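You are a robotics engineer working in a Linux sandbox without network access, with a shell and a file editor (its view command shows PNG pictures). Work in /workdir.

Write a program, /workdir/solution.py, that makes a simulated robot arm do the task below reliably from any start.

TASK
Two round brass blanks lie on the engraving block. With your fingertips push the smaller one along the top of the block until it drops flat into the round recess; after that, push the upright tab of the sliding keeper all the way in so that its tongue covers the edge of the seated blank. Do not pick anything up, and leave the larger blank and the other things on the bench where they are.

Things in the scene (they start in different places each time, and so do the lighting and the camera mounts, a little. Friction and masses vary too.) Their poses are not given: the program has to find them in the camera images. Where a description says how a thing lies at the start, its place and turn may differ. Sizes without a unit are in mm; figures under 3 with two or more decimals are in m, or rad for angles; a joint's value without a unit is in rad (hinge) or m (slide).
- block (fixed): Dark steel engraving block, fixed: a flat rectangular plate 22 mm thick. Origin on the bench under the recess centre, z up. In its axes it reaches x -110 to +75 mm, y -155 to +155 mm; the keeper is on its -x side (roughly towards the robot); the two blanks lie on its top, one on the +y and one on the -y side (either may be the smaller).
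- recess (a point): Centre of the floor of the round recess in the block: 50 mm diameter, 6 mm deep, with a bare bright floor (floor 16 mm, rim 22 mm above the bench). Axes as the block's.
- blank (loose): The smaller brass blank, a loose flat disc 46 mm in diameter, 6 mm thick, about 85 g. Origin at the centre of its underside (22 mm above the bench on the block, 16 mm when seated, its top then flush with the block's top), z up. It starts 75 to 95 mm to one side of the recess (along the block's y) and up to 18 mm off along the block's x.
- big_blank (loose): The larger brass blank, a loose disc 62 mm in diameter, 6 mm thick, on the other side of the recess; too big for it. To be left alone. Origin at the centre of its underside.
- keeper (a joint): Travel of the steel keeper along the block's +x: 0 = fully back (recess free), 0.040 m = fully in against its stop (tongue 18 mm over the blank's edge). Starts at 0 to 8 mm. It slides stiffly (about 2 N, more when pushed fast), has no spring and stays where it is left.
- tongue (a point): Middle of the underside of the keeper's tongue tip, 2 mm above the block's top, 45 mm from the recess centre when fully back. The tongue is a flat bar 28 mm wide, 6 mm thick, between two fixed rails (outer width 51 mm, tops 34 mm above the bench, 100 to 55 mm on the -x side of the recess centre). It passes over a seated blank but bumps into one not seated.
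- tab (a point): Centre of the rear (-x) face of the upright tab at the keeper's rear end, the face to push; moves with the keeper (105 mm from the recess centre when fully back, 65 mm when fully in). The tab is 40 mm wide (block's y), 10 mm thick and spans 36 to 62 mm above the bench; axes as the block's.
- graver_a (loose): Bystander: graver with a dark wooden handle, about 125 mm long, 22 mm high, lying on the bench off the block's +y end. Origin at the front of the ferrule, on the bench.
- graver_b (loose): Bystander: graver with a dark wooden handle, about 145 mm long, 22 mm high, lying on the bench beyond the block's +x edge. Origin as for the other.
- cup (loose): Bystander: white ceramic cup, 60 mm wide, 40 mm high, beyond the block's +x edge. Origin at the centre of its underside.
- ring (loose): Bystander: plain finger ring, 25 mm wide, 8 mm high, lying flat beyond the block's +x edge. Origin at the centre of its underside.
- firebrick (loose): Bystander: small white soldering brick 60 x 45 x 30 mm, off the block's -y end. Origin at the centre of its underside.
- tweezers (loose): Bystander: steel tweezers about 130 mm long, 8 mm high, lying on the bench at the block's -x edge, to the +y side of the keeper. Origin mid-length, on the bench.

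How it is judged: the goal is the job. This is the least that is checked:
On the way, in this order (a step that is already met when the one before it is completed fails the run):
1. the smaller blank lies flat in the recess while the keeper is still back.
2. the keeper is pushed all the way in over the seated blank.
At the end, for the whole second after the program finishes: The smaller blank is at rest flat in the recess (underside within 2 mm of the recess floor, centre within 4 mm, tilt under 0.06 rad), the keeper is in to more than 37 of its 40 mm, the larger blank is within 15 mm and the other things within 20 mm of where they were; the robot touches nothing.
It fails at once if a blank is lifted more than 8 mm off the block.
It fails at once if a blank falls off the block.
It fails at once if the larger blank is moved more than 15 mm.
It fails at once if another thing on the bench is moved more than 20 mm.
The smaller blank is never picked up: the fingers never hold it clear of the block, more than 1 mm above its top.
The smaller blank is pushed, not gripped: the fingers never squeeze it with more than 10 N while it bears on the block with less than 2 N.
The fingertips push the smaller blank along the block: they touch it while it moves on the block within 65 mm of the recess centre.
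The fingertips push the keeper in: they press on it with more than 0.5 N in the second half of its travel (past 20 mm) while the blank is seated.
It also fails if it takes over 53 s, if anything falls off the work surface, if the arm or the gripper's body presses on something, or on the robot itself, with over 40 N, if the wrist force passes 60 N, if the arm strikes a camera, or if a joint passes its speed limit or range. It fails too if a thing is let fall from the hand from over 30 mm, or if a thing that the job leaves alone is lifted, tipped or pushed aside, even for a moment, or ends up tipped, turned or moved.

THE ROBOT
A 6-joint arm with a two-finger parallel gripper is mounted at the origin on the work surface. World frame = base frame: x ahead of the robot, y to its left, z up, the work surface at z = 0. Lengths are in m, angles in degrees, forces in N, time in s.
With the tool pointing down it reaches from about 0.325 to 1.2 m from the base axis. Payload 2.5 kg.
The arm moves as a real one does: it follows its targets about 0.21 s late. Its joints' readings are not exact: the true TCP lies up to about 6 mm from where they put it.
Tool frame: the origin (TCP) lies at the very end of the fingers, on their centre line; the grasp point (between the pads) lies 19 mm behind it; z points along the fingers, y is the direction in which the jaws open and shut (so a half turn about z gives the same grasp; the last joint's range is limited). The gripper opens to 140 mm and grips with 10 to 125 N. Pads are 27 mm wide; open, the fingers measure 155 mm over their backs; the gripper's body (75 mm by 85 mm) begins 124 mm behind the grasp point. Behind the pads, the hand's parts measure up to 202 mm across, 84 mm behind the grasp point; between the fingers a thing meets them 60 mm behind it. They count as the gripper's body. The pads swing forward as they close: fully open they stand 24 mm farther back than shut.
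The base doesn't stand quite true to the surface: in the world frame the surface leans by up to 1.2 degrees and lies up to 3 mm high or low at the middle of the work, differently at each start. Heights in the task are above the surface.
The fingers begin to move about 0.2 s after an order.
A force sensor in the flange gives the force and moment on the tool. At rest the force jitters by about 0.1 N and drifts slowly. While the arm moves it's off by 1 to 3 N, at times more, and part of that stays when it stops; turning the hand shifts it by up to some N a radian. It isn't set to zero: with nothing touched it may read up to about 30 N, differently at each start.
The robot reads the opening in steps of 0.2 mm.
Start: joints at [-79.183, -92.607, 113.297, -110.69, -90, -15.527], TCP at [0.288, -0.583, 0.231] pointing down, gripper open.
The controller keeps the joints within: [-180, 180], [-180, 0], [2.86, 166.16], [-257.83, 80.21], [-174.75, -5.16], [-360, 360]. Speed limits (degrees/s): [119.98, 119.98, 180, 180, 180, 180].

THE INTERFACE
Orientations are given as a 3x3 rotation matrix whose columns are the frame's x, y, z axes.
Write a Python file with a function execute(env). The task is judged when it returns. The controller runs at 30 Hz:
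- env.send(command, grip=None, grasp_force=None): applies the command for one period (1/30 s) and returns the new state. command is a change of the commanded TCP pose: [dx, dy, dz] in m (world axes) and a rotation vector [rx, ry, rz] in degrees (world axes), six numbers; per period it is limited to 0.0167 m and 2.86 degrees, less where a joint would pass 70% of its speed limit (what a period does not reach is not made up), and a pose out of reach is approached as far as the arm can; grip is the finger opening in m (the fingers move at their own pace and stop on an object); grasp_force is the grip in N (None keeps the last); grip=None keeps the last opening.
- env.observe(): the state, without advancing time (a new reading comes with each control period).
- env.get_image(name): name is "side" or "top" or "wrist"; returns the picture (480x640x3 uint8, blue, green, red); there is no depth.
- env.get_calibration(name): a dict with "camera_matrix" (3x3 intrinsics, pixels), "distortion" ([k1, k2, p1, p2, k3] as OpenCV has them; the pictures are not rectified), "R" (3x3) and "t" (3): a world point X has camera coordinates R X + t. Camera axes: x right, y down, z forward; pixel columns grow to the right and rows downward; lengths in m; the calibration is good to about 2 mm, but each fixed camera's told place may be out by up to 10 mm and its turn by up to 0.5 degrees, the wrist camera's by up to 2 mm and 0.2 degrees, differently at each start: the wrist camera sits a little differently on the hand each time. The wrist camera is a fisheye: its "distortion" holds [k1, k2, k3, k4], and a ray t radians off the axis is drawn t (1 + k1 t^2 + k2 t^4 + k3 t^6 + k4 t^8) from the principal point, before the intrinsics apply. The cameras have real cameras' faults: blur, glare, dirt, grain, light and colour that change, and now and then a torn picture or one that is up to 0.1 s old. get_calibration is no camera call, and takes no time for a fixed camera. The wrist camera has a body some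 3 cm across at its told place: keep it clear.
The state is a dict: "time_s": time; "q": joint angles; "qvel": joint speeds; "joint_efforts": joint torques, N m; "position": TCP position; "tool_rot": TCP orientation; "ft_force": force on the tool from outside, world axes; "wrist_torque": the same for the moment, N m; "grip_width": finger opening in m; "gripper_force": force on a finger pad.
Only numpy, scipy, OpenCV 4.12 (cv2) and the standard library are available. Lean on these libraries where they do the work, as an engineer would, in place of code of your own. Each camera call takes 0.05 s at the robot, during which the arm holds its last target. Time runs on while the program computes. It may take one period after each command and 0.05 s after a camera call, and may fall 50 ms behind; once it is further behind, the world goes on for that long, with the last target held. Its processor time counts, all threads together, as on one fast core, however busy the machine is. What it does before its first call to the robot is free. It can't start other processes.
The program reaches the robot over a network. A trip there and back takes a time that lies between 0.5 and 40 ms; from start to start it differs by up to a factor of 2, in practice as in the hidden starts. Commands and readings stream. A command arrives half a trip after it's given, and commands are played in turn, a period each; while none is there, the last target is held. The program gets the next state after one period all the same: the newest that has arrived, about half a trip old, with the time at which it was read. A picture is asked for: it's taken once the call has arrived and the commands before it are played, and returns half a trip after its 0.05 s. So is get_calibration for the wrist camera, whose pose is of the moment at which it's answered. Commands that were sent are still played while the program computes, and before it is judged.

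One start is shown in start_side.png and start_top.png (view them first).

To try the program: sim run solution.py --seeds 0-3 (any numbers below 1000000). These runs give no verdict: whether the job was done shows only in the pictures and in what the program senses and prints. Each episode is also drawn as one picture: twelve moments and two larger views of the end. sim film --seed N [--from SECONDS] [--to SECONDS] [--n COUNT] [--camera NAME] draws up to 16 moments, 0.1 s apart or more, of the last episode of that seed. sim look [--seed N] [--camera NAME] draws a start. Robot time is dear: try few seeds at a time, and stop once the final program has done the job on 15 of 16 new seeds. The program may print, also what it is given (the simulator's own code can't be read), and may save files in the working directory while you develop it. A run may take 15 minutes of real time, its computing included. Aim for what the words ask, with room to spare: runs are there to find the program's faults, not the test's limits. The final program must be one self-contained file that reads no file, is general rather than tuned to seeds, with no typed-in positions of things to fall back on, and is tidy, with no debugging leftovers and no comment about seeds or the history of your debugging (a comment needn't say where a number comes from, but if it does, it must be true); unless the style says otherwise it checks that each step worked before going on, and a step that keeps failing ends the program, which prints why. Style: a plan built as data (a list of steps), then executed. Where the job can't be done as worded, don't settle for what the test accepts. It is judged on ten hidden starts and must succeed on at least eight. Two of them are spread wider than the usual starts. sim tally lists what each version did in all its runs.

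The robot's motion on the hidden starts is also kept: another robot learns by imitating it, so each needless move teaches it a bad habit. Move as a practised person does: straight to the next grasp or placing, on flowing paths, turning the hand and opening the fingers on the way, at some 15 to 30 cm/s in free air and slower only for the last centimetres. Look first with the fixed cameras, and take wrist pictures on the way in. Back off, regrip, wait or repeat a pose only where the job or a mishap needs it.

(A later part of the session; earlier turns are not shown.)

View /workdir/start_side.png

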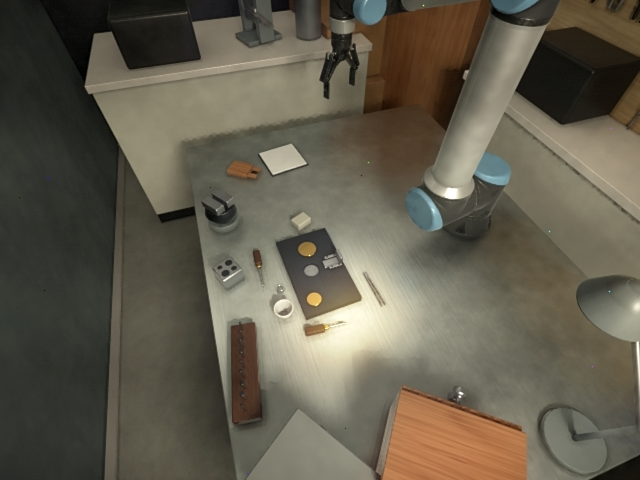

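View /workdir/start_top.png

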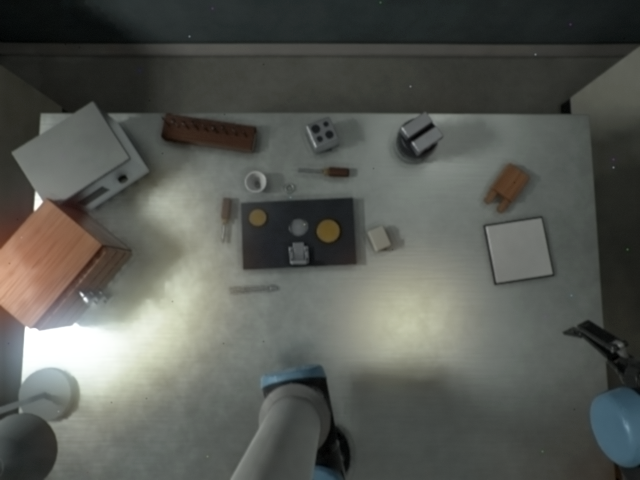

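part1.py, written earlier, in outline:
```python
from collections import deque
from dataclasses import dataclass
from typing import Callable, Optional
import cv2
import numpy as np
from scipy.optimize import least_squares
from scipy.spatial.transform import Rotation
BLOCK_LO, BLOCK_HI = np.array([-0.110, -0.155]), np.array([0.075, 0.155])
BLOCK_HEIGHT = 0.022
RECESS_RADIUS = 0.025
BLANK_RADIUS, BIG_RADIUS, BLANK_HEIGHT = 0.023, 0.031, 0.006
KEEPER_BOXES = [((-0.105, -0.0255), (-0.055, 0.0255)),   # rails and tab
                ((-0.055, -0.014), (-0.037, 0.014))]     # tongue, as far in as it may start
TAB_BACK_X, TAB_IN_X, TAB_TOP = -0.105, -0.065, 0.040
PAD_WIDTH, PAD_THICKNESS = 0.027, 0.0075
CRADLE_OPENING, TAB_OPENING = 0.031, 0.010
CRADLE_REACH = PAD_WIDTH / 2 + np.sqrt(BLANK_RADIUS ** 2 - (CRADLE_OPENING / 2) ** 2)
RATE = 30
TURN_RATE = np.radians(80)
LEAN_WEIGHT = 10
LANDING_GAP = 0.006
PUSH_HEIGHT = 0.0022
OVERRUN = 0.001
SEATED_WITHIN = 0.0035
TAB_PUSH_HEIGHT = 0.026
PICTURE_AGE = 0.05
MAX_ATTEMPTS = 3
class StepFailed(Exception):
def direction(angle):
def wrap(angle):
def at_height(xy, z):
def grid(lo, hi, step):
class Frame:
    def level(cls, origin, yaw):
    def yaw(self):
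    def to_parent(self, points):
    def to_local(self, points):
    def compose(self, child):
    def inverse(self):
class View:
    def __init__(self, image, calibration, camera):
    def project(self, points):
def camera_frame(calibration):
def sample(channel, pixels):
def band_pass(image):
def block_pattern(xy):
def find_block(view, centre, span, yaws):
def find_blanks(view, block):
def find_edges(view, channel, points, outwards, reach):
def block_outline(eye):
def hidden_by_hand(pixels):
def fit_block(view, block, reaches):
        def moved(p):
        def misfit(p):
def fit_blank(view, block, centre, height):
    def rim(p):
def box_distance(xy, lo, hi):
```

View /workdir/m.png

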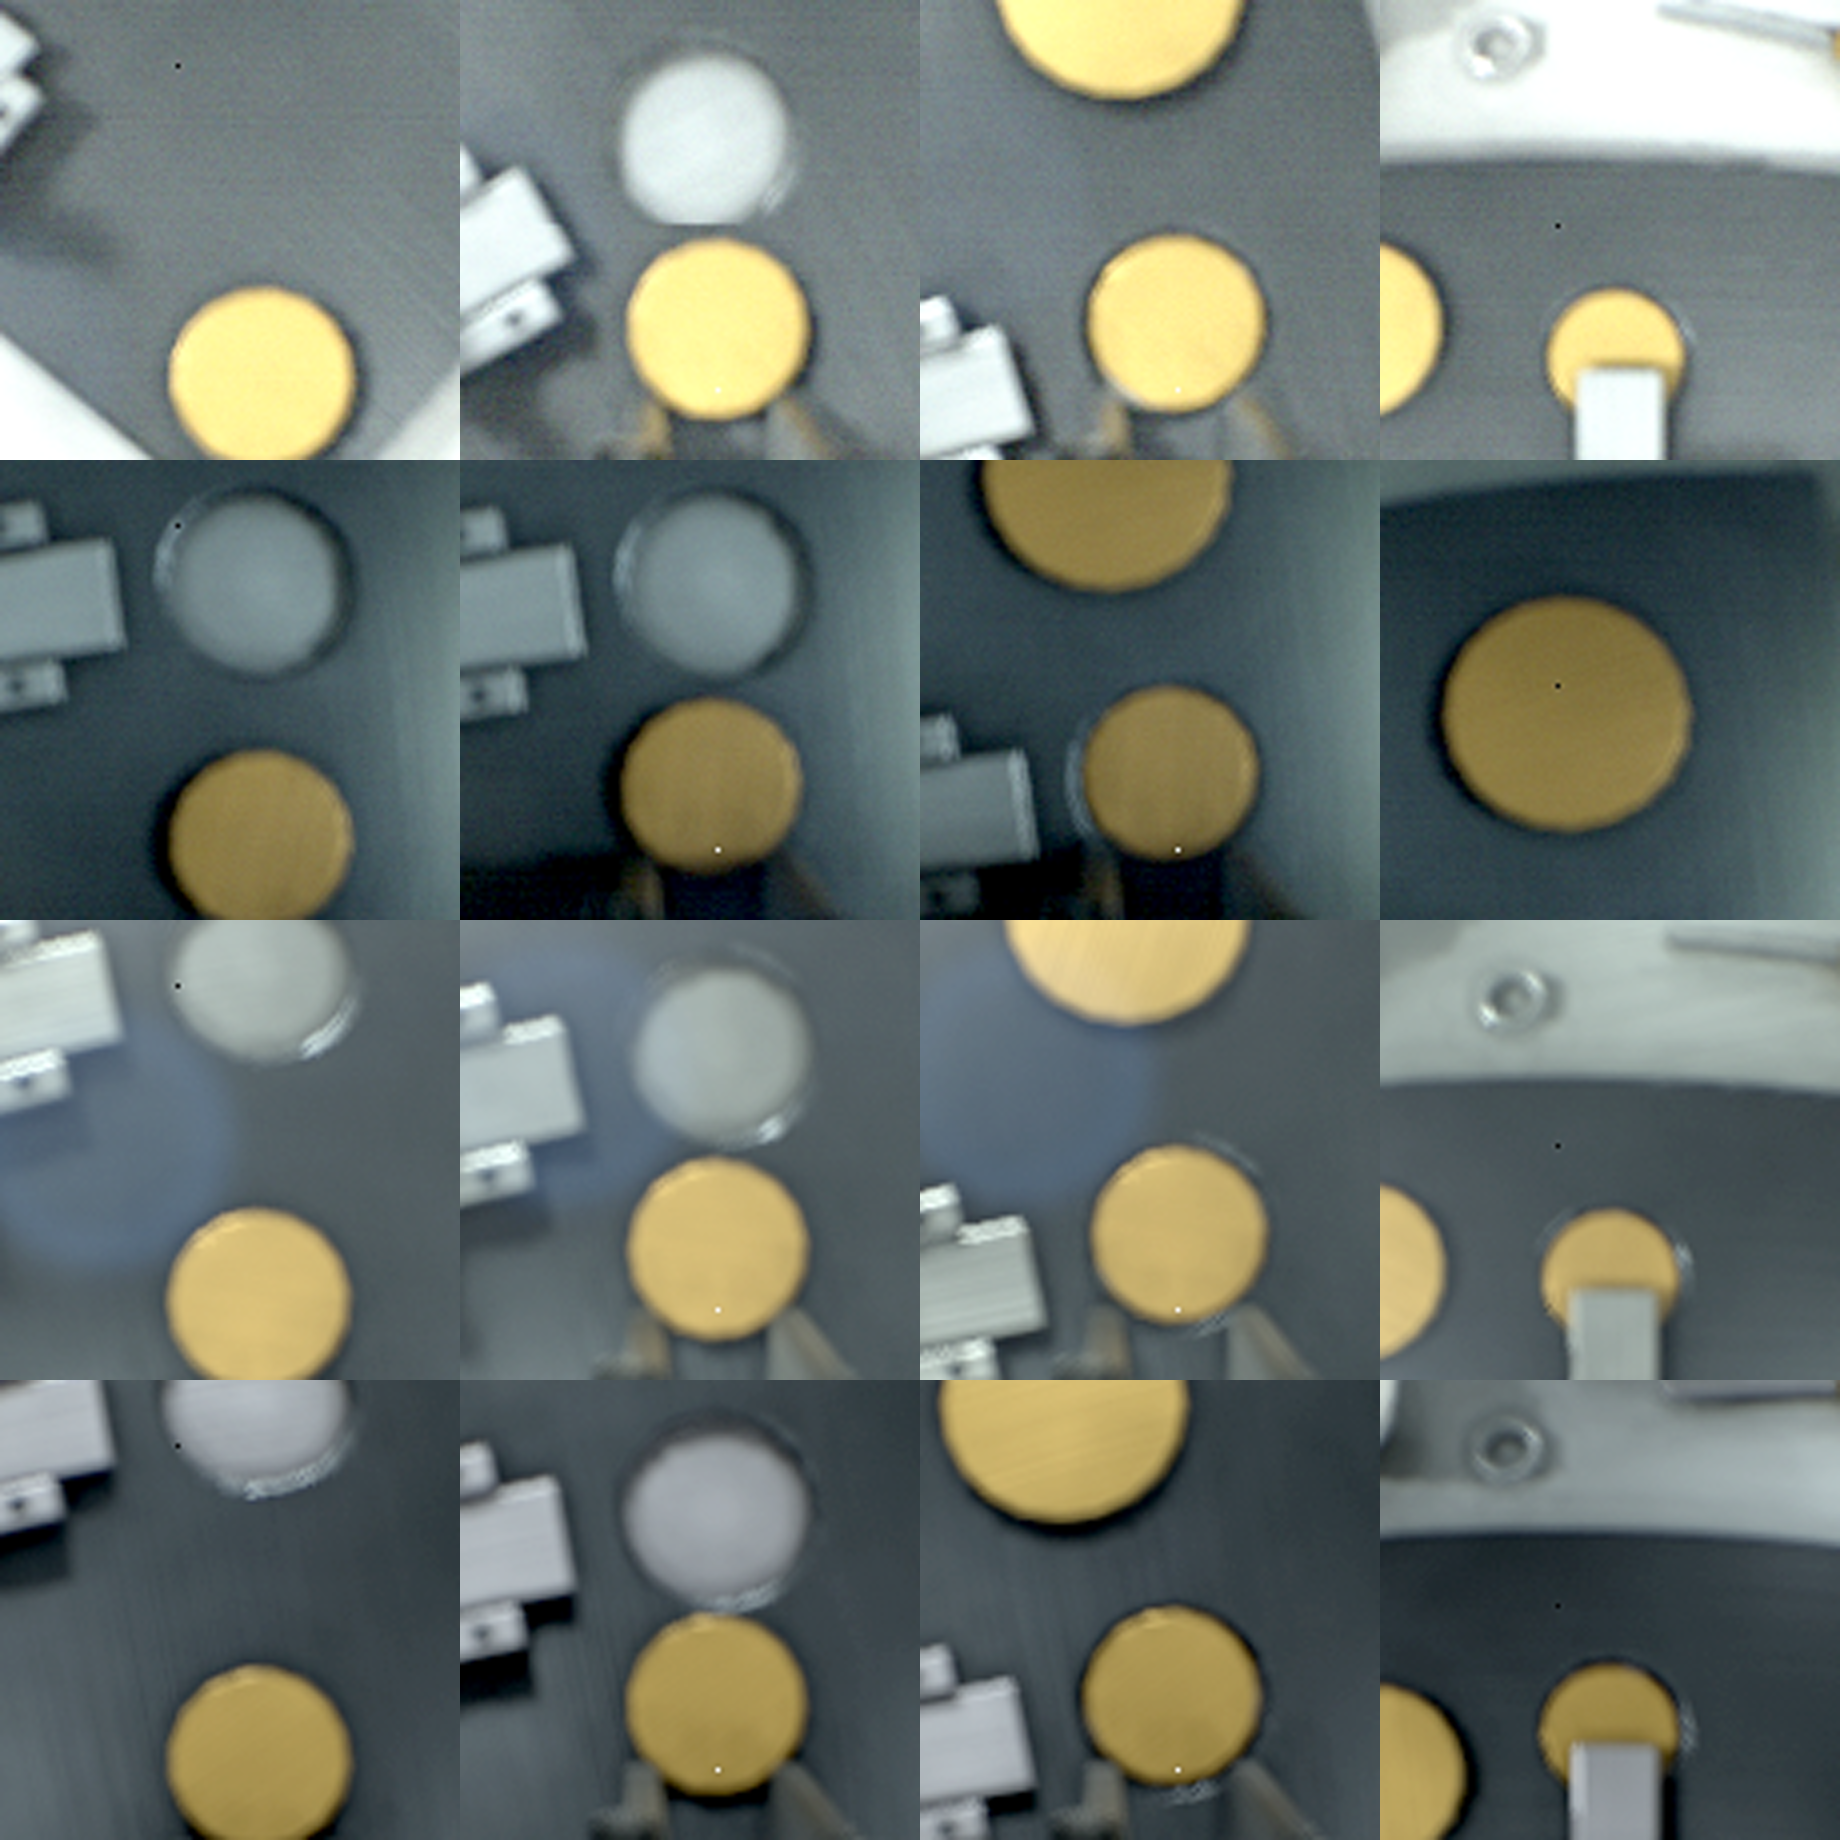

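```bash
cd /workdir; cat > t3.py <<'E'
import pickle,glob,numpy as np,cv2
from part1 import *
np.set_printoptions(precision=2,suppress=True,linewidth=200)
for f in sorted(glob.glob('data/r_*')):
  D=pickle.load(open(f,'rb')); print(f); print(np.array([s['gripper_force'] for c,s in D['log'][:D['n']] if s['time_s']>4.7]))
d=pickle.load(open('data/p0.pkl','rb'))
cv2.imwrite('m.png',np.hstack([cv2.resize(d['top'][0][80:380,0:300],None,fx=3,fy=3),cv2.resize(d['side'][0][180:480,220:560],None,fx=3,fy=3)]))
E
python t3.py
```

View /workdir/m.png

```text
data/r_224614_18177.pkl
[0.   0.   0.   0.   0.   0.   0.   0.   0.   0.   0.   0.   0.   0.   0.   0.   0.   0.   1.28 3.49 5.66 7.69 0.   0.   0.   0.   0.   0.   0.   0.   0.   0.   0.   0.09 0.   0.08 0.1  0.08 0.08
 0.08 0.09 0.09 0.08 0.08 0.08 0.08 0.08 0.08 0.08 0.08 0.08 0.08 0.08 0.08 0.07 0.07 0.08 0.08 0.08 0.08 0.08 0.08 0.08 0.08 0.08 0.08 0.08 0.08 0.08 0.08 0.08 0.09 0.09 0.1  0.1  0.11 0.13 0.06
 0.01 0.   0.   0.   0.   0.   0.   0.   0.   0.   0.   0.   0.   0.   0.   0.   0.   0.   0.   0.   0.   0.   0.   0.   0.   0.   0.   0.   0.   0.   0.   0.   0.   0.   0.   0.   0.   0.   0.
 0.   0.   0.   0.   0.   0.   0.   0.   0.   0.   0.   0.   0.   0.   0.   0.   0.   0.   0.   0.   0.   0.   0.   0.   0.   0.   0.   0.   0.   0.   0.   0.   0.   1.18 1.24 1.23 1.24 1.24 1.24
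 1.24 1.24 1.24 1.23 1.22 1.2  1.19 1.17 1.15 1.12 1.1  1.08 1.07 1.06 1.05 1.04 1.04 1.04 1.03 1.03 1.03 1.03 1.03 1.03 1.03 1.03 3.06 4.78 6.55 8.24 7.11 1.86 0.   0.   0.   0.   0.   0.   0.
 0.   0.   0.   0.   0.   0.   0.   0.   0.   0.   0.   0.   0.   0.   0.   0.  ]
data/r_224614_183245.pkl
[ 0.    0.    0.    0.    0.    0.    0.    0.    0.    0.    0.    0.    0.    0.    0.    0.    0.    0.    0.    0.    0.    0.    0.    0.    0.    0.    0.    0.    0.    0.    0.    0.    0.
  0.    0.    0.    0.    0.    0.    0.    0.    0.    1.68  5.07  7.94 10.57  0.    0.    0.    0.    0.    0.    0.    0.    0.    0.    0.    0.18  0.01  0.03  0.1   0.03  0.11  0.1   0.05  0.05
  0.06  0.07  0.06  0.06  0.06  0.06  0.06  0.06  0.06  0.06  0.06  0.06  0.06  0.06  0.06  0.06  0.06  0.06  0.06  0.07  0.07  0.08  0.1   0.1   0.04  0.    0.    0.    0.    0.    0.    0.    0.
  0.    0.    0.    0.  ]
data/r_224614_2395.pkl
[ 0.    0.    0.    0.    0.    0.    0.    0.    0.    0.    0.58  4.86  8.7  12.31  0.    0.    0.    0.    0.    0.    0.    0.    0.    0.    0.    0.    0.06  0.03  0.11  0.11  0.09  0.08  0.09
  0.09  0.09  0.08  0.08  0.08  0.08  0.08  0.09  0.09  0.08  0.08  0.09  0.09  0.09  0.09  0.09  0.09  0.09  0.09  0.09  0.09  0.09  0.09  0.09  0.09  0.09  0.09  0.1   0.1   0.1   0.11  0.11  0.12
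  0.12  0.14  0.06  0.    0.    0.    0.    0.    0.    0.    0.    0.    0.    0.    0.    0.    0.    0.    0.    0.    0.    0.    0.    0.    0.    0.    0.    0.    0.    0.    0.    0.    0.
  0.    0.    0.    0.    0.    0.    0.    0.    0.    0.    0.    0.    0.    0.    0.    0.    0.    0.    0.    0.    0.    0.    0.    0.    0.    0.    0.    0.    0.    0.    0.    0.    0.
  0.    0.    0.    0.    0.    0.    0.    0.    0.02  1.25  1.23  1.23  1.23  1.23  1.23  1.23  1.23  1.22  1.2   1.19  1.17  1.15  1.13  1.11  1.09  1.07  1.06  1.05  1.04  1.04  1.04  1.03  1.03
  1.03  1.03  1.03  1.03  1.03  1.03  1.03  1.03  1.03  1.03  1.03  1.03  1.03  1.03  1.03  1.03  1.03  1.62  3.53  5.47  7.33  9.15  9.81  4.96  0.04  0.    0.    0.    0.    0.    0.    0.    0.
  0.    0.    0.    0.    0.    0.    0.    0.    0.    0.    0.    0.    0.    0.  ]
data/r_224617_73098.pkl
[ 0.    0.31  4.43  7.97 11.32  0.    0.    0.    0.    0.    0.    0.    0.    0.    0.    0.    0.    0.26  0.05  0.09  0.11  0.11  0.1   0.1   0.11  0.11  0.11  0.11  0.11  0.11  0.11  0.11  0.11
  0.11  0.11  0.11  0.11  0.11  0.11  0.11  0.11  0.11  0.11  0.11  0.12  0.12  0.12  0.12  0.12  0.12  0.12  0.13  0.13  0.13  0.13  0.11  0.11  0.13  0.13  0.14  0.14  0.14  0.13  0.13  0.13  0.13
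  0.12  0.12  0.12  0.12  0.12  0.12  0.13  0.13  0.13  0.14  0.15  0.11  0.03  0.    0.    0.    0.    0.    0.    0.    0.    0.    0.    0.    0.    0.    0.    0.    0.    0.    0.    0.    0.
  0.    0.    0.    0.    0.    0.    0.    0.    0.    0.    0.    0.    0.    0.    0.    0.    0.    0.    0.    0.    0.    0.    0.    0.    0.    0.    0.    0.    0.    0.    0.    0.    0.
  0.    0.    0.    0.    0.    0.    0.    0.    0.    0.    0.    0.    0.    0.    0.    1.2   1.23  1.23  1.23  1.23  1.24  1.24  1.24  1.24  1.24  1.24  1.23  1.22  1.21  1.19  1.17  1.15  1.13
  1.11  1.09  1.07  1.06  1.05  1.05  1.04  1.04  1.04  1.03  1.03  1.03  1.03  1.03  1.03  1.03  1.03  1.03  3.42  5.56  7.68  9.74 10.13  3.33  0.    0.    0.    0.    0.    0.    0.    0.    0.
  0.    0.    0.    0.    0.    0.    0.    0.    0.    0.    0.    0.    0.    0.  ]
```

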